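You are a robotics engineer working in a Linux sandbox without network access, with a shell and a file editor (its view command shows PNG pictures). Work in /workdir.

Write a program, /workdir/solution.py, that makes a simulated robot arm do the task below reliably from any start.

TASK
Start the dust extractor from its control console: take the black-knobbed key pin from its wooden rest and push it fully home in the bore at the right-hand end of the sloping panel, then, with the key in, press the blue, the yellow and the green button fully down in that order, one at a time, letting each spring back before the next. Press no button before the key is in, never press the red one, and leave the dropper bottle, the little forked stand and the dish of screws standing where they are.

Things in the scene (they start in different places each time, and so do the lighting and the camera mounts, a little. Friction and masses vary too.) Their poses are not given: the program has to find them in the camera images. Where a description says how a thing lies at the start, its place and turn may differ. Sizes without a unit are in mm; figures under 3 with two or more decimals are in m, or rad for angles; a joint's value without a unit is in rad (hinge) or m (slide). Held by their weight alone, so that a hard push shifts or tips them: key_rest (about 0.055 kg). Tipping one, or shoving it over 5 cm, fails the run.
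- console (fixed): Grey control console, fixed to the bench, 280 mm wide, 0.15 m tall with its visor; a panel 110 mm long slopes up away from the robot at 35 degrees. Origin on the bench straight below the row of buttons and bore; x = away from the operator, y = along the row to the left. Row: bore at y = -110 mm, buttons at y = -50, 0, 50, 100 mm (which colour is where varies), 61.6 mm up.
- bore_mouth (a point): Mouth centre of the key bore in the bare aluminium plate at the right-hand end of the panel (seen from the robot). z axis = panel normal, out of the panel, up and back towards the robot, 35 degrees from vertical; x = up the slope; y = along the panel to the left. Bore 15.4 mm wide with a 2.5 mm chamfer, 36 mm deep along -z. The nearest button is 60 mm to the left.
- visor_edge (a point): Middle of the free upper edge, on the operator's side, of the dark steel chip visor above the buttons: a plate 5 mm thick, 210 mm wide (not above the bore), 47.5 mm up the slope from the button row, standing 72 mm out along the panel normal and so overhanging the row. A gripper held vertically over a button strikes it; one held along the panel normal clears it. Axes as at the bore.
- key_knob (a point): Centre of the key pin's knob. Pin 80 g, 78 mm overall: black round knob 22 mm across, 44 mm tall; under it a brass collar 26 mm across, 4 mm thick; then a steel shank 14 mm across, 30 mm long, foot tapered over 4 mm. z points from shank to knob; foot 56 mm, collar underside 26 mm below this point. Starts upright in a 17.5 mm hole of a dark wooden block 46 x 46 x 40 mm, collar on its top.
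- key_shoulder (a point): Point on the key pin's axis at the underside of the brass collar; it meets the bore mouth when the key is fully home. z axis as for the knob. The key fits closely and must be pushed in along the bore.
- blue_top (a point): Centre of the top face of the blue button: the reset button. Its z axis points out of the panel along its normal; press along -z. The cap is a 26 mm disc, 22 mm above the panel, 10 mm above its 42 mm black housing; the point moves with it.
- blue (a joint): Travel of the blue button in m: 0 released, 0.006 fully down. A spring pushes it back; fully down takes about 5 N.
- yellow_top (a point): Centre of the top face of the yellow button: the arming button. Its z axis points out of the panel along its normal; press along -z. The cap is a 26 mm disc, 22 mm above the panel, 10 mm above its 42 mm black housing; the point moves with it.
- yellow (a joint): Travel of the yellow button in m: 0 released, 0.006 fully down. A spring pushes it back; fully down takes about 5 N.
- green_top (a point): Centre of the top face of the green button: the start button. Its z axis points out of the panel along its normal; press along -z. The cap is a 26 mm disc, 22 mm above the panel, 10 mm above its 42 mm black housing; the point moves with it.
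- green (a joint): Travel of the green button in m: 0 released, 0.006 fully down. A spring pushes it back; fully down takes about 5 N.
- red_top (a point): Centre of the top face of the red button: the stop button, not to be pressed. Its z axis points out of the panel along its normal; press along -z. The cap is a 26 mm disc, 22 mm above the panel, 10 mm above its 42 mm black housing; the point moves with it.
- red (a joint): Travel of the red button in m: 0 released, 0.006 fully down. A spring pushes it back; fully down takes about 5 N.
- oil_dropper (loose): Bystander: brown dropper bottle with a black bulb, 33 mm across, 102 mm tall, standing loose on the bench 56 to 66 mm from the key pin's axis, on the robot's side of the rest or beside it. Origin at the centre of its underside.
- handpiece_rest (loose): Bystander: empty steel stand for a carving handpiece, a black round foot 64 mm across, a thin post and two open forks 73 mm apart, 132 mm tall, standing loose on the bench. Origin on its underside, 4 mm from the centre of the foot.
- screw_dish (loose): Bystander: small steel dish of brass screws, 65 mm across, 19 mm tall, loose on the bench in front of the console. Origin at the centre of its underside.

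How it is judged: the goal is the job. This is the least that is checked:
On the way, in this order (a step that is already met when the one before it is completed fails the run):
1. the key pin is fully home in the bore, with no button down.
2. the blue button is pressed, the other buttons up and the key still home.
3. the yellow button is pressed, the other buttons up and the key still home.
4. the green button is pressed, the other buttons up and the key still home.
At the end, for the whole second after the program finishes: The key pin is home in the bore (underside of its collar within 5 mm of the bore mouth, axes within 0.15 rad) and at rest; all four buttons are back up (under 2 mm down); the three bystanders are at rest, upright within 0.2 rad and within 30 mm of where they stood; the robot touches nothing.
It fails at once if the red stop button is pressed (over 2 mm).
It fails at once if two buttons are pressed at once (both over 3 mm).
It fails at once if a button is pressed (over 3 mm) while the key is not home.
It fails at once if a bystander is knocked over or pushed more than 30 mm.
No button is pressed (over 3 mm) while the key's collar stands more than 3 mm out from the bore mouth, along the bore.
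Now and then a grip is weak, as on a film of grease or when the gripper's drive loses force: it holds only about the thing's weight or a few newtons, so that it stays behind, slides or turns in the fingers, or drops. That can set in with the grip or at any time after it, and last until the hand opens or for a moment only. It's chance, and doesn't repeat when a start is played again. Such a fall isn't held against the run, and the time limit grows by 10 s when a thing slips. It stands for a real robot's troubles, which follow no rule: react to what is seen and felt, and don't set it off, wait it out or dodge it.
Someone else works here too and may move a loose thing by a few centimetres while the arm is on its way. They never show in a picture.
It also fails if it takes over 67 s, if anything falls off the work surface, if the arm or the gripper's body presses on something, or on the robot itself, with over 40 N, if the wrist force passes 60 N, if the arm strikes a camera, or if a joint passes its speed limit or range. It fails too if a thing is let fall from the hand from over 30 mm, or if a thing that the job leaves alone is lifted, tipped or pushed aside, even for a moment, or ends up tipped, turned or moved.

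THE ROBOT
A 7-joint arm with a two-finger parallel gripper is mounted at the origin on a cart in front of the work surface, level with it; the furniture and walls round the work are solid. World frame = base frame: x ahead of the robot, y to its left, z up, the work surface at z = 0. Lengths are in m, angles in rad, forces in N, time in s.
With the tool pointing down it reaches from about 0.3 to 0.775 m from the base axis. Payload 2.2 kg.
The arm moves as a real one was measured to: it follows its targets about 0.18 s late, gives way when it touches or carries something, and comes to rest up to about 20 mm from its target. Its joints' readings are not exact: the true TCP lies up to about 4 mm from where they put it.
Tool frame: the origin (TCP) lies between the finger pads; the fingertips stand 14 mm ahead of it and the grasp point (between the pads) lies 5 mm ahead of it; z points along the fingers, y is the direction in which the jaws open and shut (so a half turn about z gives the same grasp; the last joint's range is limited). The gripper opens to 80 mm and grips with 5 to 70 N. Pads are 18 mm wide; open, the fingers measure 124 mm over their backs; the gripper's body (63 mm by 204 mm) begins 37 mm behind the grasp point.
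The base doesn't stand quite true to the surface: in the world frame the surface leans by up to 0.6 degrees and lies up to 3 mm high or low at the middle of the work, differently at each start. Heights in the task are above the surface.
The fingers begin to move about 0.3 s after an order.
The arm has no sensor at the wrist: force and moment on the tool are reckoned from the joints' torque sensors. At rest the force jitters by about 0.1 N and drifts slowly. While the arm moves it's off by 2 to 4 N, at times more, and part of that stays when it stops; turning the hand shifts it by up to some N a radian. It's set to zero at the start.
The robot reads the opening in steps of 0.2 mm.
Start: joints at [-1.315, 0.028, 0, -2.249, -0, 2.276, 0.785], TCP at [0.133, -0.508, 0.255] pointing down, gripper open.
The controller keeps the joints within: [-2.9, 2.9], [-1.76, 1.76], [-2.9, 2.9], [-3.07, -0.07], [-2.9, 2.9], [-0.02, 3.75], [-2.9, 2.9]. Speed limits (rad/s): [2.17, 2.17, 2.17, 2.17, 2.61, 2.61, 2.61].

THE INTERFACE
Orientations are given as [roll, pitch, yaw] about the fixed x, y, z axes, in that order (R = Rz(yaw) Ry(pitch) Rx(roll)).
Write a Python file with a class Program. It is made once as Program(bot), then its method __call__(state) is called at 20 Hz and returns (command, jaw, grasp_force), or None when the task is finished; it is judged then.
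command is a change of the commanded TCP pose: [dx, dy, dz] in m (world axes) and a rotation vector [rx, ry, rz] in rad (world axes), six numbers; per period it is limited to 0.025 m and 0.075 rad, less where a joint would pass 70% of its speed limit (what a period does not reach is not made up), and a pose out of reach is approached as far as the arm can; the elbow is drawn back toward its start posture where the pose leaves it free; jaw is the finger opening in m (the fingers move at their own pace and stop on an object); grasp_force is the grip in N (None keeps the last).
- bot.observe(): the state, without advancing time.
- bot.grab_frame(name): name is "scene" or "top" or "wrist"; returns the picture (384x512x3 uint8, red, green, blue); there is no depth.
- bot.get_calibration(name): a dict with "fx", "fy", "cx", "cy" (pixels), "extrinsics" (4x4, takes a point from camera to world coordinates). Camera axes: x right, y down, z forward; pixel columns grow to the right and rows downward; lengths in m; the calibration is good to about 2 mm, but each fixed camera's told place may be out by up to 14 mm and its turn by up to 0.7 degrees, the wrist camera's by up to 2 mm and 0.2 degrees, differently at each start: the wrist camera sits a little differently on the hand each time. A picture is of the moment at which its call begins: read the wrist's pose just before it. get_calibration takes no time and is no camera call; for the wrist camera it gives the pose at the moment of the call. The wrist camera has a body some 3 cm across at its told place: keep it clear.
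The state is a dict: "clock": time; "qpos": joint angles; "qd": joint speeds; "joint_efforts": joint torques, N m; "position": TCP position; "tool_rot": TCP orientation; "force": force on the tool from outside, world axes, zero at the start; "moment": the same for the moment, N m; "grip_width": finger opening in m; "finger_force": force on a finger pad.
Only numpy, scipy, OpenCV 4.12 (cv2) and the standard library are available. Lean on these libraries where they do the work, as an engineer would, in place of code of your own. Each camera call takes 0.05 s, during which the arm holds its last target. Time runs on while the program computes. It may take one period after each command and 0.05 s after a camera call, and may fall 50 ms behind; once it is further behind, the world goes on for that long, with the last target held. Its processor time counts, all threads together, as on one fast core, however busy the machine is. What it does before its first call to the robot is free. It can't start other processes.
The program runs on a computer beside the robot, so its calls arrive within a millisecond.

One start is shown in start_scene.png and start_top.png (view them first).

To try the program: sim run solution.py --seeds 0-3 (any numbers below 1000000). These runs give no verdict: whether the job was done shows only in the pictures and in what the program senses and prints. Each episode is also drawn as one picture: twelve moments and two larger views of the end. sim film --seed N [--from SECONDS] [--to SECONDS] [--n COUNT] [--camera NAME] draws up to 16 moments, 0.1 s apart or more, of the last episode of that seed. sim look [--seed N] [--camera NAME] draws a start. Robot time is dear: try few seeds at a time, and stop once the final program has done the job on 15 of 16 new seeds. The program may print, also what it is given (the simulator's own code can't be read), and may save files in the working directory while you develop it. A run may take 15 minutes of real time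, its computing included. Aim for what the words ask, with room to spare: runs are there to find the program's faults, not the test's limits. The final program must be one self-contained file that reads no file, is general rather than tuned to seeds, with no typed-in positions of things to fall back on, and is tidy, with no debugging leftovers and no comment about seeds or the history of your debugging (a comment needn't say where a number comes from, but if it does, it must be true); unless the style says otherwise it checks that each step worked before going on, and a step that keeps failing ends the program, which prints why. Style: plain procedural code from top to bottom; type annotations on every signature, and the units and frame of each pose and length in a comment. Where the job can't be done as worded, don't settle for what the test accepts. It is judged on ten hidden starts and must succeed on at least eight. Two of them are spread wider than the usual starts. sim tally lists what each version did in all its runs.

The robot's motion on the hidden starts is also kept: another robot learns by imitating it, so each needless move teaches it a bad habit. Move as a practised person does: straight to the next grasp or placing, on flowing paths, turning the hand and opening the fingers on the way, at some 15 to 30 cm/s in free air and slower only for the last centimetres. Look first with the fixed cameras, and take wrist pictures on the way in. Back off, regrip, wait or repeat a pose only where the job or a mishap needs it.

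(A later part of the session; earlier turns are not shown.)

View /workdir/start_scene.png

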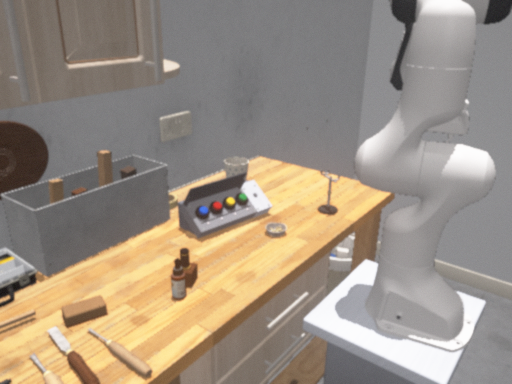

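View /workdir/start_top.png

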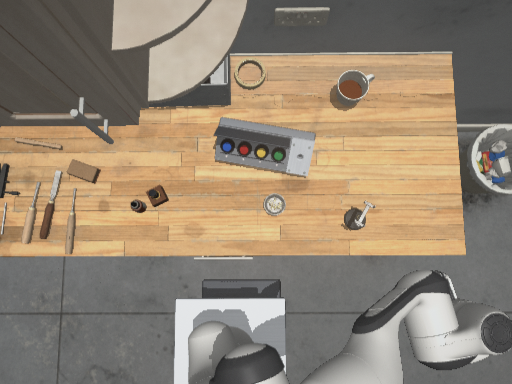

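```bash
cd /workdir; cp solution.py keep/v1.py; cat > solution.py <<'E'
"""Start the dust extractor: key pin into its bore, then the blue, yellow and green buttons.

Lengths are in m, angles in rad, forces in N, times in s. A pose is a 4x4 matrix that takes
points from the named frame to the world (robot base) frame, unless its comment says otherwise.
Frames:
  hand     origin at the TCP, z along the fingers, y along the jaws' travel, camera on the +x side
  key      origin on the axis at the collar's underside, z towards the knob
  console  origin on the bench below the row, x away from the robot, y along the row, z up
  panel    origin on the panel above the console's, x up the slope, y along the row, z outwards
A twist is a shift (m) followed by a rotation vector (rad), both in world axes.
Functions that move the arm are generators, which yield one command per period.
"""
import itertools
from collections import deque
from dataclasses import dataclass, field
from typing import Any, Generator, NamedTuple

import cv2
import numpy as np
from numpy.typing import ArrayLike
from scipy.optimize import least_squares
from scipy.spatial.transform import Rotation
from scipy.stats import qmc

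cv2.setNumThreads(1)

Array = np.ndarray
Command = tuple[Array, float, float]  # twist, jaw opening (m), grip force (N)
Steps = Generator[Command, None, Any]
Shape = list[tuple[Array, tuple[int, int, int]]]  # convex parts (points, RGB), back to front

X, Y, Z = np.eye(3)

# The arm's links: modified Denavit-Hartenberg a (m), d (m), alpha (rad).
LINKS = [(0, 0.333, 0), (0, 0, -np.pi / 2), (0, 0.316, np.pi / 2), (0.0825, 0, np.pi / 2),
         (-0.0825, 0.384, -np.pi / 2), (0, 0, np.pi / 2), (0.088, 0, np.pi / 2)]
TCP_REACH = 0.2056  # m along the last joint's axis
FINGERTIP, GRASP_POINT = 0.014, 0.005  # m along the hand's z
# Fitted to wrist pictures of the bench: true joint angle less its reading, and a picture's age.
JOINT_BIAS = np.radians([0, -0.19, 0.05, -0.07, 1.44, -0.18, -2.83])  # rad
PICTURE_LAG = 0.008  # s
# A rough model of how the arm follows its target, for feedforward and prediction.
PERIOD, DEAD_TIME, SETTLE_TIME = 0.05, 0.145, 0.095  # s
JOINT_STIFFNESS = np.array([78, 25, 36, 19, 43, 25, 8.7])  # N m/rad
HAND_STIFFNESS = np.array([212, 212, 212, 14, 14, 14])  # N/m, N m/rad
JOINT_FRICTION = np.array([0.8, 0.58, 0.31, 0.57, 0.76, 0.42, 0.35])  # N m
JOINT_DAMPING = np.array([0, 1.2, 0.3, 1.1, 0.1, 0, 0])  # N m s/rad, beyond the common lag

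# The console (m, panel frame).
SLOPE = np.radians(35)  # rad
ROW_HEIGHT = 0.0616  # m above the bench
BORE_Y = -0.110
SLOTS_Y = (-0.05, 0.0, 0.05, 0.10)
CAP_RADIUS, CAP_TOP, HOUSING_TOP, BUTTON_TRAVEL = 0.013, 0.022, 0.012, 0.006
HUES = {"blue": 218.0, "yellow": 51.0, "green": 135.0, "red": 0.0}  # degrees
SEQUENCE = ("blue", "yellow", "green")

# The key (m, key frame) and its rest.
KNOB_RADIUS, KNOB_TOP, COLLAR_RADIUS, COLLAR_TOP, SHANK = 0.011, 0.048, 0.013, 0.004, 0.030
BAND = (0.0374, 0.0408)  # the brass band round the knob, as measured in wrist pictures
KNOB_SCALE = 0.98  # size at which the knob's edges show, against the figures above
REST_TOP = 0.040  # m above the bench

# How the job is done.
LEVER = np.array([1, 1, 1, 0.25, 0.25, 0.25])  # m of path per m of shift and per rad of turn
FAST, BRISK, GENTLE, SLOW = 0.25, 0.16, 0.09, 0.035  # m/s
ACCELERATION, BRAKING = 0.9, 0.4  # m/s^2
TRIM_GAIN = 0.6  # share of the tracking error worked off per period
JAW_OPEN, JAW_NARROW, JAW_SHUT = 0.048, 0.038, 0.0  # m
GRIP_FORCE, PIVOT_FORCE = 40.0, 1.2  # N on a pad
SEAT_FORCE, PRESS_FORCE, REST_FORCE = 15.0, 11.0, 8.0  # N
GRASP_HEIGHT, PIVOT_HEIGHT = 0.028, 0.038  # m, grasp point along the key's z
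GRASP_LEAN = 0.17  # rad between hand and key: keeps the wrist clear of its singularity at the bore
BORE_ROLL = 0.15  # rad about the bore: swings the hand's left end away from the visor
CARRY_HEIGHT = 0.175  # m, world z of the carried key's origin
TRIES = 4

SAMPLES = 2 * qmc.Halton(4, seed=0).random(3000) - 1  # evenly spread over [-1, 1]^4


class TaskFailed(Exception):
    """A step that cannot be completed; the message says why."""


class View(NamedTuple):
    image: Array  # RGB
    matrix: Array  # 3x3 intrinsics, px
    pose: Array  # camera pose
    hand: Array  # hand pose when the picture was taken


@dataclass
class Arm:
    bot: Any
    state: dict
    pose: Array  # hand pose, corrected for the joint bias
    aim: Array  # hand pose on the planned path
    velocity: Array = field(default_factory=lambda: np.zeros(6))  # twist of the aim per s
    sliding: Array = field(default_factory=lambda: np.zeros(7))  # each joint's friction, -1 to 1
    lead: Array = field(default_factory=lambda: np.zeros(6))  # twist sent to overcome friction
    sent: deque = field(default_factory=lambda: deque(maxlen=20))  # (time, twist) commanded
    jaw: float = JAW_OPEN  # m
    last_look: float = -np.inf  # s


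@dataclass
class Scene:
    console: Array  # x, y, z (m, world) and yaw (rad) of the console frame
    top_console: Array  # the same as the top camera has it, which gives that camera's error
    slots: dict[str, float]  # m, each colour's y in the panel frame
    bore: Array  # m, panel frame: centre of the mouth
    rest: Array  # m, world: centre of the underside
    rest_yaw: float  # rad, world
    dropper: Array  # m, world: centre of the underside
    stand: Array | None  # pose as the top camera has it: origin under the post, x along the bar
    key: Array  # key pose while it is not held
    held: Array  # key pose in the hand frame while it is held


# ---------------------------------------------------------------- geometry

def shift(offset: ArrayLike) -> Array:
    """Pose that shifts by offset (m)."""
    pose = np.eye(4)
    pose[:3, 3] = offset
    return pose


def turn(vector: ArrayLike) -> Array:
    """Pose that turns by a rotation vector (rad)."""
    pose = np.eye(4)
    pose[:3, :3] = cv2.Rodrigues(np.array(vector, float))[0]
    return pose


def apply(pose: Array, points: ArrayLike) -> Array:
    """Points (m) taken from a pose's frame to its parent's."""
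    return np.asarray(points) @ pose[:3, :3].T + pose[:3, 3]


def bearing(vector: Array) -> float:
    """Direction (rad) of a vector about the world's z."""
    return float(np.arctan2(vector[1], vector[0]))


def twist_to(start: Array, goal: Array) -> Array:
    """Twist from one pose to another."""
    spin = Rotation.from_matrix(goal[:3, :3] @ start[:3, :3].T).as_rotvec()
    return np.r_[goal[:3, 3] - start[:3, 3], spin]


def moved(pose: Array, twist: Array) -> Array:
    """A pose after a twist."""
    result = turn(twist[3:]) @ pose
    result[:3, 3] = pose[:3, 3] + twist[:3]
    return result


def length(twist: Array) -> float:
    """Path length (m) of a twist, turning included."""
    return float(np.linalg.norm(twist * LEVER))


def capped(twist: Array, limit: float) -> Array:
    """A twist shortened to at most limit (m)."""
    return twist * min(1.0, limit / max(length(twist), 1e-9))


def across(twist: Array, axis: Array) -> Array:
    """A twist without its shift along a world axis."""
    return twist - np.r_[axis * (twist[:3] @ axis), 0, 0, 0]


def offsets(pose: Array, goal: Array, axis: Array) -> tuple[float, float]:
    """How far (m) a pose lies out from a goal along a world axis, and how far off otherwise."""
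    twist = twist_to(goal, pose)
    return float(twist[:3] @ axis), length(across(twist, axis) * [1, 1, 1, 0.3, 0.3, 0.3])


def ring(radius: float, z: float) -> Array:
    """Points (m) of a circle about the z axis."""
    angles = np.linspace(0, 2 * np.pi, 24, endpoint=False)
    return np.column_stack([radius * np.cos(angles), radius * np.sin(angles), np.full(24, z)])


def drum(radius: float, bottom: float, top: float) -> Array:
    """Points (m) of a cylinder's two rims."""
    return np.vstack([ring(radius, bottom), ring(radius, top)])


def grid(xs: ArrayLike, ys: ArrayLike, zs: ArrayLike) -> Array:
    """Points (m) at every combination of the coordinates."""
    return np.array(list(itertools.product(xs, ys, zs)), float)


def panel_pose(console: Array) -> Array:
    """Panel pose for a console's x, y, z (m, world) and yaw (rad)."""
    return shift(console[:3] + Z * ROW_HEIGHT) @ turn(Z * console[3]) @ turn(-Y * SLOPE)


def socket_pose(scene: Scene, socket: str) -> Array:
    """Key pose when it is fully home in the "bore" or the "rest"."""
    if socket == "bore":
        return panel_pose(scene.console) @ shift(scene.bore)
    return shift(scene.rest + Z * REST_TOP)


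def lying_pose(place: Array, heading: float) -> Array:
    """Key pose on its side, y up, over place (m, world) with the knob towards heading (rad)."""
    return shift(place + Z * COLLAR_RADIUS) @ turn(Z * (heading + np.pi / 2)) @ turn(X * np.pi / 2)


def grip(height: float, lean: float) -> Array:
    """Key pose in the hand frame, grasped at height (m, key frame) with the hand leaning (rad)."""
    return shift(Z * GRASP_POINT) @ turn(X * np.pi) @ turn(-Y * lean) @ shift(-Z * height)


def holding_pose(key: Array, roll: float, held: Array) -> Array:
    """Hand pose that holds the key at a pose, rolled (rad) about its axis; held: hand frame."""
    return key @ turn(Z * roll) @ np.linalg.inv(held)


# ---------------------------------------------------------------- moving the arm

def link_poses(joints: Array) -> Array:
    """Poses of the seven joints and, last, of the hand for the joint angles (rad)."""
    poses = [np.eye(4)]
    for (a, d, alpha), angle in zip(LINKS, joints):
        poses.append(poses[-1] @ turn(X * alpha) @ shift([a, 0, d]) @ turn(Z * angle))
    return np.array(poses[1:] + [poses[-1] @ shift(Z * TCP_REACH) @ turn(-Z * np.pi / 4)])


def sense(arm: Arm, state: dict) -> None:
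    arm.state = state
    arm.pose = link_poses(state["qpos"] + JOINT_BIAS)[-1]


def now(arm: Arm) -> float:
    """Time (s)."""
    return arm.state["clock"]


def holds_key(arm: Arm) -> bool:
    return 0.017 < arm.state["grip_width"] < 0.029


def heading_for(arm: Arm) -> Array:
    """Hand pose that the arm will reach once it has caught up with the commands sent."""
    pending = np.zeros(6)
    for time, twist in arm.sent:
        pending += twist * np.exp(-max(0.0, now(arm) - time - DEAD_TIME) / SETTLE_TIME)
    return moved(arm.pose, pending)


def friction_step(arm: Arm) -> Array:
    """Twist that renews the target's lead over the hand, to overcome the joints' friction."""
    poses = link_poses(arm.state["qpos"])
    axes = poses[:7, :3, 2]
    jacobian = np.vstack([np.cross(axes, poses[7, :3, 3] - poses[:7, :3, 3]).T, axes.T])
    rates = arm.state["qd"] + np.linalg.pinv(jacobian) @ (arm.velocity - jacobian @ arm.state["qd"])
    arm.sliding = np.clip(0.85 * arm.sliding + rates / 0.22, -1, 1)
    stiffness = np.diag(JOINT_STIFFNESS) + jacobian.T @ np.diag(HAND_STIFFNESS) @ jacobian
    torques = JOINT_FRICTION * arm.sliding + JOINT_DAMPING * rates
    before, arm.lead = arm.lead, jacobian @ np.linalg.solve(stiffness, torques)
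    return arm.lead - before


def steer(arm: Arm, goal: Array, speed: float, axis: Array | None = None,
          trim: bool = True) -> Command:
    """One period of smooth motion towards a hand pose at up to speed (m/s).

    Given a world axis, the path curves in to arrive along it. trim works off the arm's
    tracking error, and must be off in contact.
    """
    elapsed = np.clip(now(arm) - arm.sent[-1][0], PERIOD, 2 * PERIOD) if arm.sent else PERIOD
    error = twist_to(heading_for(arm), arm.aim) if trim else np.zeros(6)
    ahead = twist_to(arm.aim, goal)
    course = ahead if axis is None else ahead + 3 * across(ahead, axis)
    speed *= np.interp(length(error), [0.02, 0.05], [1, 0.2])
    speed = min(speed, np.sqrt(2 * BRAKING * length(ahead)), length(ahead) / (2 * PERIOD))
    wanted = course * speed / max(length(course), 1e-9)
    arm.velocity = arm.velocity + capped(wanted - arm.velocity, ACCELERATION * elapsed)
    step = capped(arm.velocity * elapsed, 0.018)
    arm.aim = moved(arm.aim, step)
    step = step + capped(TRIM_GAIN * error, 0.005)
    arm.sent.append((now(arm), step))
    return step + friction_step(arm), arm.jaw, GRIP_FORCE


def home_in(arm: Arm, goal: Array, axis: Array, slack: float, landing: float) -> Command:
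    """One period of curving in to a hand pose from out along a world axis.

    The goal is passed at the landing speed (m/s), and only within slack (m) of the axis.
    """
    out, aside = offsets(heading_for(arm), goal, axis)
    aside = max(aside, 0.6 * offsets(arm.pose, goal, axis)[1])
    hover = np.interp(aside, [slack, 2 * slack, 0.04], [-0.02, 0.008, 0.03])
    speed = min(FAST, landing + 2.6 * max(0.0, np.hypot(max(out, 0), aside) - 0.011))
    return steer(arm, shift(axis * hover) @ goal, speed, axis)


def check_time(arm: Arm, deadline: float, what: str) -> None:
    if now(arm) > deadline:
        raise TaskFailed(f"the hand could not get to {what}")


def glide(arm: Arm, goal: Array, speed: float, blend: float) -> Steps:
    """Move towards a hand pose, and hand over to the next move blend (m) short of it."""
    deadline = now(arm) + 8
    while length(twist_to(arm.aim, goal)) > blend:
        check_time(arm, deadline, "a waypoint")
        yield steer(arm, goal, speed)


def push(arm: Arm, seat: Array, axis: Array, force: float, speed: float = SLOW) -> Steps:
    """Push against a world axis until force (N) is felt, or the hand is well past a seat pose."""
    unloaded, felt = arm.state["force"] @ axis, 0.0
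    goal = shift(-0.04 * axis) @ seat
    while (felt < force and offsets(arm.pose, seat, axis)[0] > -0.005
           and offsets(arm.aim, goal, axis)[0] > 0.002):
        yield steer(arm, goal, speed, axis, trim=felt < 4)
        felt = arm.state["force"] @ axis - unloaded


def ease_off(arm: Arm, axis: Array) -> Command:
    """End a push against a world axis: bring the target back to where the hand is."""
    give = np.clip(0.9 * offsets(arm.pose, arm.aim, axis)[0], 0, 0.024)
    arm.aim, arm.velocity = arm.pose.copy(), np.zeros(6)
    arm.sent.clear()
    return np.r_[axis * give, 0, 0, 0], arm.jaw, GRIP_FORCE


def close_jaw(arm: Arm, goal: Array, opening: float) -> Steps:
    """Settle at a hand pose while the fingers close to opening (m) or stop on something."""
    arm.jaw, ordered, before = opening, now(arm), np.inf
    while now(arm) < ordered + 0.6 or before - arm.state["grip_width"] > 0.0015:
        before = arm.state["grip_width"]
        yield steer(arm, goal, SLOW, trim=before > 0.03)


def let_go(arm: Arm, axis: Array) -> Steps:
    """End a push against a world axis and open the fingers until they are off the knob."""
    arm.jaw, deadline = JAW_NARROW, now(arm) + 2
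    yield ease_off(arm, axis)
    while arm.state["grip_width"] < 0.03:
        if now(arm) > deadline:
            raise TaskFailed("the fingers do not open")
        yield steer(arm, arm.aim, SLOW, trim=False)


# ---------------------------------------------------------------- pictures

def look(arm: Arm, camera: str) -> View:
    joints, rates = arm.state["qpos"], arm.state["qd"]
    calibration = arm.bot.get_calibration(camera)
    image = arm.bot.grab_frame(camera)
    arm.last_look = now(arm)
    sense(arm, arm.bot.observe())
    matrix = np.array([[calibration["fx"], 0, calibration["cx"]],
                       [0, calibration["fy"], calibration["cy"]], [0, 0, 1]])
    pose = np.array(calibration["extrinsics"], float)
    hand = link_poses(joints + JOINT_BIAS - PICTURE_LAG * rates)[-1]
    if camera == "wrist":
        pose = hand @ np.linalg.inv(link_poses(joints)[-1]) @ pose
    return View(image, matrix, pose, hand)


def look_due(arm: Arm) -> bool:
    return now(arm) - arm.last_look > 0.29


def project(view: View, points: Array) -> Array:
    """Pixels of world points (m)."""
    rays = (points - view.pose[:3, 3]) @ (view.pose[:3, :3] @ view.matrix.T)
    return rays[..., :2] / np.maximum(rays[..., 2:], 1e-3)


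def in_sight(view: View, point: Array, margin: float) -> bool:
    """Whether a world point (m) lies margin (px) inside the picture."""
    pixel = project(view, point)
    return bool(np.all((pixel > margin) & (pixel + margin < view.image.shape[1::-1])))


def on_level(view: View, pixel: Array, height: float) -> Array:
    """World point (m) at the given height (m) that is seen at a pixel."""
    ray = view.pose[:3, :3] @ np.linalg.solve(view.matrix, [*pixel, 1])
    return view.pose[:3, 3] + ray * (height - view.pose[2, 3]) / ray[2]


def peaks(scores: Array, count: int) -> Array:
    """(column, row) of the highest local maxima."""
    rows, columns = np.nonzero(scores == cv2.dilate(scores, np.ones((9, 9), np.uint8)))
    return np.column_stack([columns, rows])[np.argsort(-scores[rows, columns])[:count]]


def opponent(image: Array) -> Array:
    """Brightness, red-green and green-blue channels of an RGB picture."""
    return image.astype(np.float32) @ np.float32([[0.33, 2, 0], [0.33, -2, 1], [0.33, 0, -1]])


def gradients(channel: Array) -> Array:
    """Slopes (levels per px) of a picture, rightwards and downwards."""
    smooth = cv2.GaussianBlur(channel.astype(np.float32), (0, 0), 0.8)
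    return np.dstack(np.gradient(smooth)[::-1])


def sample(image: Array, pixels: Array) -> Array:
    return cv2.remap(image, pixels.astype(np.float32), None, cv2.INTER_LINEAR)


def match(view: View, shape: Shape, place: Array, reach: float,
          count: int = 1) -> list[tuple[float, Array]]:
    """Best (correlation, world place in m) of a shape on the bench within reach (m) of place."""
    centre = place + Z * np.mean([points[:, 2].mean() for points, _ in shape])
    if not in_sight(view, centre, 0):
        return [(0.0, place)]
    outlines = [project(view, points + place) for points, _ in shape]
    pixels = np.vstack(outlines)
    border = max(2.0, 0.12 * np.ptp(pixels, axis=0).min())
    low = np.floor(pixels.min(axis=0) - border).astype(int)
    high = np.ceil(pixels.max(axis=0) + border).astype(int)
    width, height = high - low
    radius = int(reach * view.matrix[0, 0] / np.linalg.norm(centre - view.pose[:3, 3])) + 1
    first, last = np.maximum(low - radius, 0), high + radius
    window = view.image[first[1]:last[1], first[0]:last[0]]
    if window.shape[0] < height or window.shape[1] < width:
        return [(0.0, place)]
    sketch = np.full((2 * height, 2 * width, 3), (205, 165, 118), np.uint8)  # the bench's wood
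    for outline, (_, colour) in zip(outlines, shape):
        hull = cv2.convexHull(np.int32(((outline - low) * 2 + 0.5) * 16))
        cv2.fillConvexPoly(sketch, hull, colour, shift=4)
    sketch = cv2.resize(sketch, (width, height), interpolation=cv2.INTER_AREA)
    scores = cv2.matchTemplate(opponent(window), opponent(sketch), cv2.TM_CCOEFF_NORMED)
    anchor = project(view, centre) + first - low
    return [(float(scores[peak[1], peak[0]]),
             place + on_level(view, anchor + peak, centre[2]) - centre)
            for peak in peaks(scores, count)]


def posed(shape: Shape, pose: Array) -> Shape:
    """A shape taken from a pose's frame to its parent's."""
    return [(apply(pose, points), colour) for points, colour in shape]


def match_turned(view: View, shape: Shape, place: Array, reach: float,
                 yaws: ArrayLike) -> tuple[float, Array, float]:
    """Best correlation, world place (m) and yaw (rad) of a shape within reach (m) of place."""
    fits = [(*match(view, posed(shape, turn(Z * yaw)), place, reach)[0], yaw) for yaw in yaws]
    return fits[np.argmax([fit[0] for fit in fits])]


# What things look like (m, from the centre of their undersides; the key in its own frame).
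KEY = [(drum(0.007, -SHANK, 0), (150, 150, 150)),
       (drum(COLLAR_RADIUS, 0, COLLAR_TOP), (140, 120, 55)),
       (drum(KNOB_RADIUS, COLLAR_TOP, KNOB_TOP), (25, 25, 25))]
BLOCK = [(grid([-0.023, 0.023], [-0.023, 0.023], [0, REST_TOP]), (50, 35, 30)),
         (grid([-0.023, 0.023], [-0.023, 0.023], [REST_TOP]), (105, 65, 50))]
FULL_REST = BLOCK + posed(KEY[1:] + [(ring(KNOB_RADIUS, KNOB_TOP), (50, 50, 50))],
                          shift(Z * REST_TOP))
REST_YAWS = np.arange(6) * np.pi / 12  # rad
DROPPER = [(drum(0.0165, 0, 0.055), (80, 68, 62)),
           (np.vstack([ring(0.0165, 0.055), ring(0.009, 0.066)]), (100, 50, 35)),
           (drum(0.011, 0.066, 0.078), (70, 68, 66)), (drum(0.007, 0.078, 0.102), (22, 22, 22))]
STAND = [(drum(0.032, 0, 0.008), (60, 60, 60)), (drum(0.004, 0.008, 0.11), (170, 170, 165)),
         (grid([-0.04, 0.04], [-0.005, 0.005], [0.105, 0.112]), (205, 205, 205))]


def find_console(view: View) -> tuple[Array, dict[str, float]]:
    """The console and each colour's slot (as in Scene), from the four caps in the top picture."""
    cell = 0.003  # m per pixel of a plan of the arm's reach, drawn at the caps' height
    corner = np.array([0.3, -0.45, ROW_HEIGHT + CAP_TOP * np.cos(SLOPE)])  # m, world
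    warp = (view.matrix @ view.pose[:3, :3].T
            @ np.column_stack([X * cell, Y * cell, corner - view.pose[:3, 3]]))
    plan = cv2.warpPerspective(view.image, warp, (180, 300),
                               flags=cv2.INTER_LINEAR | cv2.WARP_INVERSE_MAP)
    red, green, blue = cv2.split(plan.astype(np.float32))
    tints = {"blue": blue - np.maximum(red, green), "yellow": np.minimum(red, green) - blue,
             "green": green - np.maximum(red, blue), "red": red - np.maximum(green, blue)}
    radius = np.hypot(*np.mgrid[-7:8, -7:8]) * cell
    cap, housing = radius < 0.010, (radius > 0.015) & (radius < 0.021)
    kernel = cap / cap.sum() - housing / housing.sum()
    spots = [cv2.filter2D(np.maximum(tint, 0), -1, kernel) for tint in tints.values()]
    best, slots, row = 0.0, None, None
    for at_blue, at_green, order in itertools.product(
            peaks(spots[0], 3), peaks(spots[2], 3), itertools.permutations(SLOTS_Y)):
        along = (at_green - at_blue) / (order[2] - order[0])
        if along[1] <= 0 or abs(np.linalg.norm(along) * cell - 1) > 0.12:
            continue
        places = (at_blue + np.outer(np.subtract(order, order[0]), along)).round()
        found = [cv2.minMaxLoc(cv2.getRectSubPix(spot, (5, 5), place.tolist()))
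                 for spot, place in zip(spots, places)]
        strengths = [peak[1] for peak in found]
        if min(strengths) > 8 and sum(strengths) > best:
            best, slots, row = sum(strengths), order, places + [peak[3] for peak in found] - 2
    if slots is None:
        raise TaskFailed("no row of four coloured buttons in the top picture")
    along, middle = np.polyfit(slots, corner[:2] + row * cell, 1)
    yaw = bearing(along) - np.pi / 2
    origin = middle + CAP_TOP * np.sin(SLOPE) * np.array([np.cos(yaw), np.sin(yaw)])
    return np.r_[origin, 0, yaw], dict(zip(tints, slots))


def find_dropper(view: View, rest: Array) -> tuple[float, Array]:
    """Correlation and world place (m) of the dropper beside the rest (m, world)."""
    for score, place in match(view, DROPPER, rest, 0.11, 6):
        if 0.038 < np.linalg.norm(place - rest) < 0.11:
            return score, place
    return 0.0, rest


def find_stand(view: View, place: Array, reach: float) -> Array | None:
    """Pose of the stand within reach (m) of place (m, world) in a top picture, if it is seen."""
    best, pose = 0.67, None
    for _, guess in match(view, STAND[:2], place, reach, 5):
        score, foot, yaw = match_turned(view, STAND, guess, 0.008, np.arange(12) * np.pi / 12)
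        if score > best:
            best, pose = score, shift(foot) @ turn(Z * yaw)
    return pose


def survey(arm: Arm) -> Scene:
    """Find everything roughly in the top picture."""
    view = look(arm, "top")
    middle, reach = 0.45 * X, 0.5  # m, world: the bench within the arm's reach
    console, slots = find_console(view)
    best, found = 0.0, None
    for _, guess in match(view, posed(FULL_REST, turn(Z * 0.4)), middle, reach, 8):
        score, rest, yaw = match_turned(view, FULL_REST, guess, 0.01, REST_YAWS)
        if score > 0.5:
            beside, dropper = find_dropper(view, rest)
            if beside > 0 and score + 0.5 * beside > best:
                best, found = score + 0.5 * beside, (rest, yaw, dropper)
    if found is None:
        raise TaskFailed("no key on its rest in the top picture")
    rest, yaw, dropper = found
    return Scene(console, console.copy(), slots, BORE_Y * Y, rest, yaw, dropper,
                 find_stand(view, middle, reach), shift(rest + Z * REST_TOP),
                 grip(GRASP_HEIGHT, GRASP_LEAN))


def cap_outline(view: View, console: Array, y: float) -> tuple[Array, float]:
    """Expected centroid (px) and area (px^2) of the cap at y (m, panel frame)."""
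    points = apply(panel_pose(console), drum(CAP_RADIUS, HOUSING_TOP, CAP_TOP) + Y * y)
    moments = cv2.moments(cv2.convexHull(project(view, points).astype(np.float32)))
    return np.array([moments["m10"], moments["m01"]]) / max(moments["m00"], 1e-9), moments["m00"]


def find_cap(view: View, scene: Scene, colour: str) -> Array | None:
    """Centroid (px) of a cap, if all of it shows in a wrist picture."""
    centre, area = cap_outline(view, scene.console, scene.slots[colour])
    radius = np.sqrt(area / np.pi)
    low, high = np.maximum([centre - 4 * radius, centre + 4 * radius], 0).astype(int)
    window = view.image[low[1]:high[1], low[0]:high[0]]
    if min(window.shape[:2]) < 8:
        return None
    hue, saturation, value = cv2.split(
        cv2.cvtColor(cv2.GaussianBlur(window, (3, 3), 0), cv2.COLOR_RGB2HSV))
    in_hue = np.abs((2.0 * hue - HUES[colour] + 180) % 360 - 180) < 22
    chroma = saturation / 255 * value * in_hue
    mask = (chroma > 0.3 * np.percentile(chroma, 98)) & (saturation > 110)
    _, _, stats, centroids = cv2.connectedComponentsWithStats(mask.astype(np.uint8))
    for (left, top, width, height, size), centroid in zip(stats[1:], centroids[1:]):
        whole = min(left, top, mask.shape[1] - left - width, mask.shape[0] - top - height) > 0
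        if whole and 0.8 < size / area < 1.25 and size > 0.68 * width * height:
            return centroid + low
    return None


def console_misfit(console: Array, prior: Array, view: View, caps: dict[float, Array]) -> Array:
    """Weighted errors of a console against the caps' centroids (px, by slot) and a prior one."""
    pixels = [cap_outline(view, console, y)[0] - pixel for y, pixel in caps.items()]
    return np.r_[np.ravel(pixels) / 0.5, (console - prior) / [0.01, 0.01, 0.003, 0.01]]


def track_console(view: View, scene: Scene) -> bool:
    """Refine the console from the caps in a wrist picture; whether enough of them were seen."""
    caps = {y: pixel for colour, y in scene.slots.items()
            if (pixel := find_cap(view, scene, colour)) is not None}
    if len(caps) < 2:
        return False
    fit = least_squares(console_misfit, scene.console, args=(scene.console, view, caps),
                        diff_step=0.003, max_nfev=4)
    if np.abs(fit.fun[:-4]).max() > 6:
        return False
    scene.console = fit.x
    return True


def find_hole(view: View, mouth: Array, rims: list[Array]) -> Array | None:
    """Centre (m, frame of the guessed mouth pose) of a hole with these rims, if it is seen."""
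    if not in_sight(view, mouth[:3, 3], 30):
        return None
    slopes = gradients(view.image[..., 0])
    trials = np.mgrid[-20:21, -20:21, 0:1].reshape(3, -1).T * 0.0003
    scores = np.zeros(len(trials))
    for rim in rims:
        pixels = project(view, apply(mouth, rim + trials[:, None]))
        tangents = np.roll(pixels[0], 1, axis=0) - np.roll(pixels[0], -1, axis=0)
        tangents /= np.linalg.norm(tangents, axis=1, keepdims=True)
        found = sample(slopes, pixels)
        along = np.abs((found * tangents).sum(axis=2))
        square = np.abs(found[..., 0] * tangents[:, 1] - found[..., 1] * tangents[:, 0])
        scores += ((square - along) / (np.hypot(square, along) + 5)).mean(axis=1) / len(rims)
    return trials[scores.argmax()] if scores.max() > 0.2 else None


def track_socket(view: View, scene: Scene, socket: str) -> bool:
    """Refine the empty "bore" or "rest" from a wrist picture; whether its hole was seen."""
    if socket == "bore":
        track_console(view, scene)
        centre = find_hole(view, panel_pose(scene.console) @ shift(BORE_Y * Y),
                           [ring(0.0102, 0), ring(0.0077, -0.0025)])
        if centre is not None:
            scene.bore = BORE_Y * Y + centre
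        return centre is not None
    score, place = match(view, posed(BLOCK, turn(Z * scene.rest_yaw)), scene.rest, 0.04)[0]
    if score < 0.6:
        place = scene.rest
    centre = find_hole(view, shift(place + Z * REST_TOP), [ring(0.00875, 0)])
    if centre is not None:
        scene.rest = place + centre
    return centre is not None


def knob_edges() -> Array:
    """Points (m, key frame, x towards the camera) on the black knob's edges, then just past them."""
    radius = KNOB_RADIUS - 0.00015
    angles = np.linspace(-1.3, 1.3, 13)
    arc = np.column_stack([np.cos(angles), np.sin(angles), 0 * angles])
    side = np.outer([0.007, 0.010, 0.013, 0.016, 0.043, 0.046], Z)
    footwards = arc - 1.5 * Z
    edges = [(arc * radius + Z * COLLAR_TOP, footwards),
             (arc * (radius + 0.00035) + Z * BAND[0], -footwards),
             (arc * radius + Z * BAND[1], footwards),
             (Z * KNOB_TOP - arc[::2] * radius, -footwards[::2]),
             (side + Y * radius, Y), (side - Y * radius, -Y)]
    pairs = [(points, points + 1e-4 * outwards) for points, outwards in edges]
    return KNOB_SCALE * np.concatenate(pairs, axis=1).reshape(-1, 3)


def fit_key(view: View, key: Array, spans: ArrayLike, samples: int = 400) -> tuple[float, Array]:
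    """Edge contrast (up to 1) and pose of the key near a guessed pose, in a wrist picture.

    spans: how far to search along the guess's x, y, z (m) and about its y at the grasp (rad).
    """
    slopes = gradients(view.image[..., 0])
    blurred = 2 * cv2.GaussianBlur(slopes, (0, 0), 1.6)
    pivot = key @ shift(Z * GRASP_HEIGHT)
    points, spans = knob_edges() - Z * GRASP_HEIGHT, np.array(spans)
    local = view._replace(pose=np.linalg.inv(pivot) @ view.pose)
    trials = SAMPLES[:samples] * spans
    for image in [blurred] * 2 + [slopes] * 6:
        axes = np.outer(np.sin(trials[:, 3]), X) + np.outer(np.cos(trials[:, 3]), Z)
        sides = np.cross(axes, local.pose[:3, 3] - trials[:, :3])
        sides /= np.linalg.norm(sides, axis=1, keepdims=True)
        frames = np.stack([np.cross(sides, axes), sides, axes], axis=1)
        on, past = np.split(project(local, points @ frames + trials[:, None, :3]), 2, axis=1)
        normals = (past - on) / (np.linalg.norm(past - on, axis=2, keepdims=True) + 1e-9)
        scores = np.tanh((sample(image, on) * normals).sum(axis=2) / 25).mean(axis=1)
        elite = trials[np.argsort(-scores)[:12]]
        spread = np.linalg.cholesky(np.cov(elite.T) + np.diag(0.01 * spans + 1e-7) ** 2)
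        trials = np.vstack([elite, elite[0] + 2.5 * SAMPLES[:120] @ spread.T]).clip(-spans, spans)
    pose = pivot @ shift(elite[0, :3]) @ turn(Y * elite[0, 3]) @ shift(-Z * GRASP_HEIGHT)
    return float(scores.max()), pose


def search_key(view: View, key: Array, spans: ArrayLike) -> tuple[float, Array]:
    """As fit_key, for spans too wide for one pass."""
    guesses = [key, fit_key(view, key, spans, len(SAMPLES))[1]]
    fits = [fit_key(view, guess, [0.004, 0.003, 0.006, 0.06]) for guess in guesses]
    return fits[int(fits[1][0] > fits[0][0] + 0.03)]


def track_held(view: View, scene: Scene) -> bool:
    """Refine the key's pose in the hand from a wrist picture; whether it was seen there."""
    contrast, key = search_key(view, view.hand @ scene.held, [0.005, 0.001, 0.016, 0.4])
    if contrast > 0.4:
        scene.held = np.linalg.inv(view.hand) @ key
    return contrast > 0.4


def track_upright(view: View, scene: Scene) -> bool:
    """Refine the key in its rest, and the dropper, from a wrist picture; whether it was seen."""
    spans = [0.005, 0.005, 0.003, 0]
    rest = scene.rest * [1, 1, 0]
    contrast, key = fit_key(view, shift(rest + Z * REST_TOP), spans)
    if contrast < 0.6:
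        place = match(view, posed(FULL_REST, turn(Z * scene.rest_yaw)), rest, 0.08)[0][1]
        other, moved_key = fit_key(view, shift(place + Z * REST_TOP), spans)
        if other > contrast:
            contrast, key = other, moved_key
    if contrast < 0.45:
        return False
    scene.key, rest = key, key[:3, 3] - Z * REST_TOP
    score, dropper = find_dropper(view, rest)
    if score > 0.55:
        scene.dropper = dropper
    scene.rest = rest
    return True


def track_lying(view: View, scene: Scene, place: Array, reach: float) -> bool:
    """Find the key on its side within reach (m) of place (m, world); whether it was seen."""
    shape = posed(KEY, lying_pose(np.zeros(3), 0))
    headings = np.arange(16) * np.pi / 8
    guesses = [(*guess, heading) for heading in headings
               for guess in match(view, posed(shape, turn(Z * heading)), place, reach, 2)]
    best = 0.42
    for index in np.argsort([-guess[0] for guess in guesses])[:8 if reach > 0.1 else 1]:
        _, guess, heading = guesses[index]
        _, guess, heading = match_turned(view, shape, guess, 0.01, heading + np.linspace(-0.3, 0.3, 5))
        contrast, key = fit_key(view, lying_pose(guess, heading), [0.005, 0.003, 0.006, 0.15], 1500)
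        if contrast > best:
            best, scene.key = contrast, key
    return best > 0.42


def key_out_of_bore(view: View, scene: Scene) -> float:
    """How far (m) a loose key's collar stands out from the bore's mouth; inf if it is not there."""
    mouth = socket_pose(scene, "bore")
    sagged = mouth @ shift(-0.002 * X) @ turn(-Y * 0.07)
    contrast, key = search_key(view, sagged, [0.002, 0.002, 0.026, 0.08])
    return offsets(key, mouth, mouth[:3, 2])[0] if contrast > 0.42 else np.inf


# ---------------------------------------------------------------- room for the hand

def obstacles(scene: Scene, key_home: bool = False) -> Array:
    """Balls (x, y, z, radius in m, world) that outline what the hand must keep clear of."""
    panel = panel_pose(scene.console)
    groups = [(apply(panel, grid([0.0475], np.linspace(-0.08, 0.13, 22), [0.036, 0.07])), 0.003),
              (apply(panel, grid([-0.055, 0, 0.055], np.linspace(-0.14, 0.14, 15), [0])), 0.003),
              (scene.dropper + np.outer([0.02, 0.05], Z), 0.02),
              (scene.dropper + np.outer([0.072, 0.093], Z), 0.014)]
    if scene.stand is not None:
        stand = shift(scene.console[:3] - scene.top_console[:3]) @ scene.stand
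        groups += [(apply(stand, grid([-0.037, 0, 0.037], [-0.012, 0.012], [0.11, 0.128])), 0.014),
                   (apply(stand, grid([0], [0], [0.02, 0.05, 0.08])), 0.015)]
    if key_home:
        groups += [(apply(panel, [scene.bore + Z * (KNOB_TOP - 0.008)]), 0.014)]
    return np.vstack([np.c_[points, np.full(len(points), radius)] for points, radius in groups])


def clearance(hand: Array, balls: Array, opening: float) -> float:
    """Least distance (m) from the hand at a pose, fingers at opening (m), to the balls."""
    # m, hand frame: centres and half sizes of the body, the fingers and the camera
    centres = np.array([[0, 0, -0.082], [0, 0, -0.009], [0.058, -0.0175, -0.079]])
    halves = np.array([[0.032, 0.102, 0.05], [0.011, opening / 2 + 0.022, 0.023],
                       [0.03, 0.017, 0.017]])
    excess = np.abs(apply(np.linalg.inv(hand), balls[:, :3])[:, None] - centres) - halves
    distances = np.linalg.norm(np.maximum(excess, 0), axis=2) + np.minimum(excess.max(axis=2), 0)
    return float((distances - balls[:, 3:]).min())


def roomiest(hands: list[Array], costs: ArrayLike, balls: Array, opening: float) -> int:
    """Index of the hand pose of least cost (rad of turning) among those with room enough."""
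    room = np.minimum([clearance(hand, balls, opening) for hand in hands], 0.009)
    return int(np.argmax(room - 0.003 * np.abs(costs)))


def choose_roll(scene: Scene, socket: str, held: Array, liked: float) -> float:
    """Roll (rad) of the hand about a socket's axis that leaves it room; held: hand frame."""
    key = socket_pose(scene, socket)
    reachable = (np.linspace(-0.2, 1.0, 13) if socket == "bore"
                 else bearing(key[:3, 3]) + np.linspace(-1.9, 1.9, 39))
    rolls = np.r_[np.clip(liked, reachable[0], reachable[-1]), reachable]
    hands = [holding_pose(key, roll, held) for roll in rolls]
    opening = JAW_NARROW if socket == "bore" else JAW_OPEN
    return float(rolls[roomiest(hands, rolls - liked, obstacles(scene), opening)])


def pressing_pose(scene: Scene, point: Array, attitude: Array) -> Array:
    """Hand pose, fingertips at point (m) and turned off the normal by attitude (rad); panel frame."""
    return (panel_pose(scene.console) @ shift(point) @ turn(attitude) @ turn(X * np.pi)
            @ shift(-Z * FINGERTIP))


def choose_attitude(scene: Scene, point: Array) -> Array:
    """Attitude (as in pressing_pose) that leaves the hand room at point (m, panel frame)."""
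    attitudes = grid([0, 0.1, -0.1, 0.2, -0.2], [0.03, -0.03, 0.09], [0, 0.12, -0.12, 0.24, -0.24])
    hands = [pressing_pose(scene, point, attitude) for attitude in attitudes]
    costs = np.linalg.norm(attitudes - attitudes[0], axis=1)
    return attitudes[roomiest(hands, costs, obstacles(scene, point[1] > -0.08), JAW_SHUT)]


# ---------------------------------------------------------------- the key

def take_key(arm: Arm, scene: Scene, seen: bool) -> Steps:
    """Swing over to the rest, watching it on the way in, and close on the knob.

    seen: whether the wrist camera has found the key already.
    """
    arm.jaw, scene.held = JAW_OPEN, grip(GRASP_HEIGHT, GRASP_LEAN)
    roll = choose_roll(scene, "rest", scene.held, bearing(arm.aim[:3, 0]) if seen else scene.console[3])
    swing = bearing(scene.rest) - bearing(arm.aim[:3, 3])
    if abs(swing) > 1.2:  # go round the arm's own base
        via = moved(arm.aim, 0.55 * twist_to(arm.aim, holding_pose(scene.key, roll, scene.held)))
        via[:3, 3] = apply(turn(Z * (bearing(scene.rest) - 0.45 * swing)), [0.41, 0, 0.23])
        yield from glide(arm, via, FAST, 0.12)
    deadline = now(arm) + 8
    while True:
        grasp = holding_pose(scene.key, roll, scene.held)
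        ahead = twist_to(heading_for(arm), grasp)[:3]
        if seen and -ahead[2] < 0.04 and np.hypot(*ahead[:2]) < 0.007:
            break
        check_time(arm, deadline, "the key" if seen else "a view of the key in its rest")
        yield home_in(arm, shift(Z * (0.045 if seen else 0.11)) @ grasp, Z, 0.006, GENTLE)
        if look_due(arm) and np.hypot(*ahead[:2]) < 0.18:
            seen = track_upright(look(arm, "wrist"), scene) or seen
            roll = choose_roll(scene, "rest", scene.held, roll)
    if (yield from descend(arm, grasp)):
        yield from close_jaw(arm, grasp, JAW_SHUT)


def descend(arm: Arm, grasp: Array) -> Steps:
    """Lower the open fingers round the knob to a hand pose; False if they land on something."""
    unloaded = arm.state["force"][2]
    while length(twist_to(arm.aim, grasp)) > 0.002:
        if arm.state["force"][2] - unloaded > 9:
            yield ease_off(arm, Z)
            return False
        yield steer(arm, grasp, GENTLE, Z)
    return True


def pick_up_key(arm: Arm, scene: Scene) -> Steps:
    """Take a fallen key loosely by its knob, swing it upright about its foot and grip it."""
    arm.jaw, tilt = JAW_NARROW, 0.25  # rad, of the hand towards the knob's end
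    grips = [grip(PIVOT_HEIGHT, side * (np.pi / 2 - tilt)) for side in (1, -1)]
    rolls = [np.pi / 2, -np.pi / 2]
    hands = [holding_pose(scene.key, roll, held) for roll, held in zip(rolls, grips)]
    radial = turn(-Z * bearing(scene.key[:3, 3]))
    turns = np.abs([bearing((radial @ hand)[:3, 0]) for hand in hands])
    block = np.c_[scene.rest + grid([-0.012, 0.012], [-0.012, 0.012], [0.025]), np.full(4, 0.018)]
    side = roomiest(hands, np.where(turns > 1.95, 1e3, turns), np.r_[obstacles(scene), block], JAW_NARROW)
    deadline = now(arm) + 10
    while True:
        grasp = holding_pose(scene.key, rolls[side], grips[side])
        out, aside = offsets(heading_for(arm), grasp, Z)
        if out < 0.03 and aside < 0.005:
            break
        check_time(arm, deadline, "the fallen key")
        yield home_in(arm, shift(Z * (0.14 if aside > 0.02 else 0.035)) @ grasp, Z, 0.004, GENTLE)
        if look_due(arm) and aside < 0.05:
            contrast, key = search_key(look(arm, "wrist"), scene.key, [0.015, 0.002, 0.01, 0.25])
            if contrast > 0.42:
                scene.key = lying_pose(key[:3, 3] * [1, 1, 0], bearing(key[:3, 2]))
    if not (yield from descend(arm, grasp)):
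        return
    yield from close_jaw(arm, grasp, 2 * KNOB_RADIUS - 1e-4)
    if not holds_key(arm):
        return
    knobwards, arm_length = scene.key[:3, 2], PIVOT_HEIGHT + SHANK
    for rise in np.r_[np.zeros(8), np.linspace(0, np.pi / 2 - tilt, 40), np.full(8, np.pi / 2 - tilt)]:
        arm.jaw += 6e-6 * np.clip(arm.state["finger_force"] - PIVOT_FORCE, -1, 1)
        up = (arm_length - COLLAR_RADIUS + 0.001) * np.sin(rise)
        yield steer(arm, shift(knobwards * arm_length * (np.cos(rise) - 1) + Z * up) @ grasp, GENTLE)
    yield from close_jaw(arm, arm.aim, JAW_SHUT)
    scene.held = grip(PIVOT_HEIGHT, 0.2 * (1, -1)[side])


def fit_for_bore(held: Array) -> bool:
    """Whether the key sits in the hand (held: hand frame) so that it can be put into the bore."""
    offset, _, height = apply(np.linalg.inv(held), Z * GRASP_POINT)
    lean = np.arctan2(-held[0, 2], -held[2, 2])
    return bool(-0.12 < lean < 0.42 and 0.018 < height < 0.047 and abs(offset) < 0.009)


def lift_key(arm: Arm, scene: Scene, from_rest: bool) -> Steps:
    """Lift the key to carrying height; False if the grip fails on the way out of the rest."""
    lifted = shift(Z * (CARRY_HEIGHT - (arm.pose @ scene.held)[2, 3])) @ arm.aim
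    arm.last_look, deadline = -np.inf, now(arm) + 5
    while holds_key(arm) and lifted[2, 3] - arm.aim[2, 3] > (0.055 if from_rest else 0.03):
        check_time(arm, deadline, "carrying height")
        if from_rest and arm.state["finger_force"] < 0.5 * GRIP_FORCE:
            return False
        yield steer(arm, lifted, BRISK if arm.pose[2, 3] < 0.1 else FAST)
        if look_due(arm):
            track_held(look(arm, "wrist"), scene)
    return holds_key(arm)


def carry_key(arm: Arm, scene: Scene, socket: str) -> Steps:
    """Carry the key to above the "bore" or the "rest"; False if it slips out of use on the way."""
    mouth = socket_pose(scene, socket)
    if socket == "bore":  # tilt part way, in the arm's own plane, so that the wrist need not flip
        above = apply(mouth, Z * 0.125)
        key = shift(above) @ turn(Z * bearing(above)) @ turn(-Y * 0.45)
        roll = 0.0
    else:
        key = shift(scene.rest + Z * CARRY_HEIGHT)
        roll = choose_roll(scene, socket, scene.held, bearing(arm.aim[:3, 0]))
    deadline = now(arm) + 8
    while length(twist_to(arm.aim, via := holding_pose(key, roll, scene.held))) > 0.05:
        check_time(arm, deadline, f"above the {socket}")
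        if not holds_key(arm) or (socket == "bore" and not fit_for_bore(scene.held)):
            return False
        yield steer(arm, via, FAST)
        if look_due(arm):
            view = look(arm, "wrist")
            track_held(view, scene)
            track_console(view, scene)
    return True


def feed_key(arm: Arm, scene: Scene, socket: str) -> Steps:
    """Push the held key into the "bore" or the "rest" and let go; False if it slips out of use."""
    roll = BORE_ROLL if socket == "bore" else bearing(arm.aim[:3, 0])
    for nudge in 0.002 * np.array([0 * X, 0 * X, -X, -Y, X, Y]):  # m, socket's frame
        deadline = now(arm) + 8
        while True:
            if not holds_key(arm) or (socket == "bore" and not fit_for_bore(scene.held)):
                return False
            home = socket_pose(scene, socket) @ shift(nudge)
            axis = home[:3, 2]
            seat = holding_pose(home, roll, scene.held)
            entry = shift(axis * SHANK) @ seat
            out, aside = offsets(arm.pose, entry, axis)
            if out < 0.005 and aside < 0.01:
                break
            check_time(arm, deadline, f"the mouth of the {socket}")
            yield home_in(arm, entry, axis, 0.0015, SLOW)
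            if look_due(arm) and out > 0.012:
                view = look(arm, "wrist")
                track_held(view, scene)
                if out > 0.02:
                    track_socket(view, scene, socket)
                    roll = choose_roll(scene, socket, scene.held, roll)
        yield from push(arm, seat, axis, SEAT_FORCE if socket == "bore" else REST_FORCE)
        track_held(look(arm, "wrist"), scene)
        if offsets(arm.pose @ scene.held, home, axis)[0] < SHANK - 0.01:
            yield from let_go(arm, axis)
            return True
        print(f"The key caught on the mouth of the {socket}; trying again.")
        yield ease_off(arm, axis)
        yield from glide(arm, shift(axis * 0.035) @ arm.aim, GENTLE, 0.003)
    raise TaskFailed(f"the key will not go into the {socket}")


def put_back_key(arm: Arm, scene: Scene) -> Steps:
    """Return a badly held key to its rest, to be gripped afresh."""
    foot = apply(arm.pose @ scene.held, -Z * SHANK)
    if np.hypot(*(foot - scene.rest)[:2]) > 0.015:
        yield from glide(arm, shift(arm.aim[:3, 2] * min(0.0, foot[2] - 0.14)) @ arm.aim, BRISK, 0.02)
        yield from carry_key(arm, scene, "rest")
    yield from feed_key(arm, scene, "rest")


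def relocate_key(arm: Arm, scene: Scene) -> Steps:
    """Find the key after it has left the hand; returns "rest", "bore" or "bench"."""
    arm.jaw, halt, deadline = JAW_OPEN, moved(arm.aim, 0.1 * arm.velocity), now(arm) + 2
    while arm.state["grip_width"] < JAW_NARROW and now(arm) < deadline:
        yield steer(arm, halt, GENTLE)
    view = look(arm, "wrist")
    if key_out_of_bore(view, scene) < SHANK:
        return "bore"
    if track_upright(view, scene):
        return "rest"
    yield from glide(arm, shift(arm.aim[:3, 2] * min(0.0, arm.aim[2, 3] - 0.18)) @ arm.aim, BRISK, 0.03)
    here = bearing(arm.aim[:3, 3])
    for direction in (here, here - 0.6, here + 0.6):
        lookout = turn(Z * direction) @ shift([0.43, 0, 0.24]) @ turn(-Y * 0.2) @ turn(X * np.pi)
        yield from glide(arm, lookout, FAST, 0.001)
        for _ in range(2):  # a second look, in case it is still rolling
            settled = now(arm) + 0.4
            while now(arm) < settled:
                yield steer(arm, lookout, SLOW)
            view = look(arm, "wrist")
            if track_upright(view, scene):
                return "rest"
            if track_lying(view, scene, on_level(view, view.matrix[:2, 2], 0), 0.4):
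                return "bench"
    raise TaskFailed("the key has fallen where it cannot be found")


# ---------------------------------------------------------------- pressing

def press(arm: Arm, scene: Scene, what: str, top: Array, travel: float, force: float) -> Steps:
    """Press what stands at top (m, panel frame) down by travel (m) to its stop, and lift off."""
    attitude = choose_attitude(scene, top - Z * travel)
    for _ in range(TRIES):
        deadline = now(arm) + 6
        while True:
            normal = panel_pose(scene.console)[:3, 2]
            touch = pressing_pose(scene, top, attitude)
            out, aside = offsets(arm.pose, touch, normal)
            if out < 0.005 and aside < 0.008:
                break
            check_time(arm, deadline, what)
            shut = arm.state["grip_width"] < 0.01
            yield home_in(arm, shift(normal * (0 if shut else 0.02)) @ touch, normal, 0.004, SLOW)
            if look_due(arm) and out > 0.04:
                track_console(look(arm, "wrist"), scene)
        seat = shift(-normal * travel) @ touch
        yield from push(arm, seat, normal, force)
        short, aside = offsets(arm.pose, seat, normal)
        yield ease_off(arm, normal)
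        while offsets(heading_for(arm), touch, normal)[0] < 0.01:
            check_time(arm, deadline + 4, f"clear of {what}")
            yield steer(arm, shift(normal * 0.025) @ touch, BRISK)
        if short < 0.003 and aside < 0.01:
            return
        print(f"{what.capitalize()} stopped {1000 * short:.0f} mm short; pressing again.")
        force += 4
    raise TaskFailed(f"{what} does not go fully down")


def withdraw(arm: Arm, scene: Scene, out: float) -> Steps:
    """Draw the open fingers off the key, out (m) from home in the bore, and shut them."""
    mouth = socket_pose(scene, "bore")
    normal = mouth[:3, 2]
    height = out + KNOB_TOP + FINGERTIP + 0.032  # m, of the TCP above the panel
    clear = shift(normal * (height - offsets(arm.aim, mouth, normal)[0])) @ arm.aim
    yield from glide(arm, clear, BRISK, 0.034)
    arm.jaw = JAW_SHUT
    yield from glide(arm, clear, BRISK, 0.018)


# ---------------------------------------------------------------- the job

def seat_key(arm: Arm, scene: Scene) -> Steps:
    """Get the key from its rest into the bore, fetching it again if the grip on it fails."""
    where = "rest"
    for attempt in range(TRIES + 1):
        if where == "rest":
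            yield from take_key(arm, scene, seen=attempt > 0)
        else:
            yield from pick_up_key(arm, scene)
        if holds_key(arm) and scene.stand is not None:
            stand = find_stand(look(arm, "top"), scene.stand[:3, 3], 0.06)
            scene.stand = scene.stand if stand is None else stand
        if (holds_key(arm) and (yield from lift_key(arm, scene, where == "rest"))
                and (yield from carry_key(arm, scene, "bore"))
                and (yield from feed_key(arm, scene, "bore"))):
            if key_out_of_bore(look(arm, "wrist"), scene) < SHANK:
                return
        if holds_key(arm):
            print("The grip on the key is failing; putting it back to grip it again.")
            yield from put_back_key(arm, scene)
        where = yield from relocate_key(arm, scene)
        print(f"The key is out of the hand; found it at the {where}.")
        if where == "bore":
            return
    raise TaskFailed("the key keeps slipping from the fingers")


def start_extractor(arm: Arm) -> Steps:
    scene = survey(arm)
    yield from seat_key(arm, scene)
    out = min(key_out_of_bore(look(arm, "wrist"), scene), SHANK)
    yield from withdraw(arm, scene, out)
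    if out > 0.0045:
        print("The key is not fully home; pushing it in.")
        knob = scene.bore + [-0.004, 0, KNOB_TOP + out]  # m, panel frame; a loose key sags
        yield from press(arm, scene, "the key", knob, out, SEAT_FORCE)
        yield from withdraw(arm, scene, 0.0)
    for colour in SEQUENCE:
        cap = np.array([0, scene.slots[colour], CAP_TOP])  # m, panel frame
        yield from press(arm, scene, f"the {colour} button", cap, BUTTON_TRAVEL, PRESS_FORCE)
    yield from glide(arm, shift(panel_pose(scene.console)[:3, 2] * 0.04) @ arm.aim, BRISK, 0.001)
    print("The key is home and the blue, yellow and green buttons have been pressed.")


class Program:
    def __init__(self, bot: Any) -> None:
        state = bot.observe()
        pose = link_poses(state["qpos"] + JOINT_BIAS)[-1]
        self.arm = Arm(bot, state, pose, pose.copy())
        self.steps = start_extractor(self.arm)

    def __call__(self, state: dict) -> Command | None:
        sense(self.arm, state)
        try:
            return next(self.steps, None)
        except TaskFailed as failure:
            print(f"Stopped: {failure}.")
            return None
E
python3 - <<'E'
s=open('/workdir/solution.py').read()
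s=s.replace('''    joints, rates = arm.state["qpos"], arm.state["qd"]
    calibration''','''    sense(arm, arm.bot.observe())
    joints, rates = arm.state["qpos"], arm.state["qd"]
    calibration''')
s=s.replace('''            if key_out_of_bore(look(arm, "wrist"), scene) < SHANK:
                return
''','''            if (out := key_out_of_bore(look(arm, "wrist"), scene)) < SHANK:
                return out
''').replace('''        if where == "bore":
            return
''','''        if where == "bore":
            return min(key_out_of_bore(look(arm, "wrist"), scene), SHANK)
''').replace('''    yield from seat_key(arm, scene)
    out = min(key_out_of_bore(look(arm, "wrist"), scene), SHANK)
''','''    out = yield from seat_key(arm, scene)
''').replace('''fetching it again if the grip on it fails."""''','''fetching it again if the grip on it fails.

    Returns how far (m) its collar then stands out from the bore's mouth.
    """''')
open('/workdir/solution.py','w').write(s)
E
cat > replay.py <<'E'
from tops import *
import time,sys
class A:pass
look=S.look
for n,v,r in tops():
    S.look=lambda a,c:v;t=time.process_time();sc=S.survey(None);ts=time.process_time()-t
    if not(r and r[1]):print(n,sc.rest*1e3,sc.stand is not None,round(ts,2));continue
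    log,fin=r;fr=[f for f in pickle.load(open(f'keep/r_{n}.pkl','rb'))[1] if f['cam']=='wrist'];o=[];tm=0;hs=[];bo=[]
    tt=np.array([l['state']['clock'] for l in log]);tp=min([l['state']['clock'] for l in log if 'push' in l['fn']]+[99]);home=[]
    for f in fr:
        v=S.View(*f['view']);t0=time.process_time();t=f['state']['clock']
        if f['scene']['held'][2,2]>0:o.append(int(S.track_upright(v,sc)));S.choose_roll(sc,'rest',sc.held,0)
        elif t<tp:
            ok=S.track_held(v,sc);h=sc.held;hs.append('%.0f'%np.degrees(np.arctan2(-h[0,2],-h[2,2])) if ok else 'X');bo.append(int(S.track_socket(v,sc,'bore')));rl=S.choose_roll(sc,'bore',sc.held,.15)
        else:home.append(S.key_out_of_bore(v,sc)*1e3)
        tm=max(tm,time.process_time()-t0)
    print(n,o,(sc.key-fin['key'])[:3,3]*1e3,' '.join(hs),(sc.held-fin['held'])[:3,3]*1e3,''.join(map(str,bo)),(S.socket_pose(sc,'bore')[:3,3]-S.apply(S.panel_pose(fin['console']),fin['bore']))*1e3,'roll %.2f'%rl,np.array(home[:3]),'t %.3f'%tm,sc.stand is not None)
E
python3 replay.py
```

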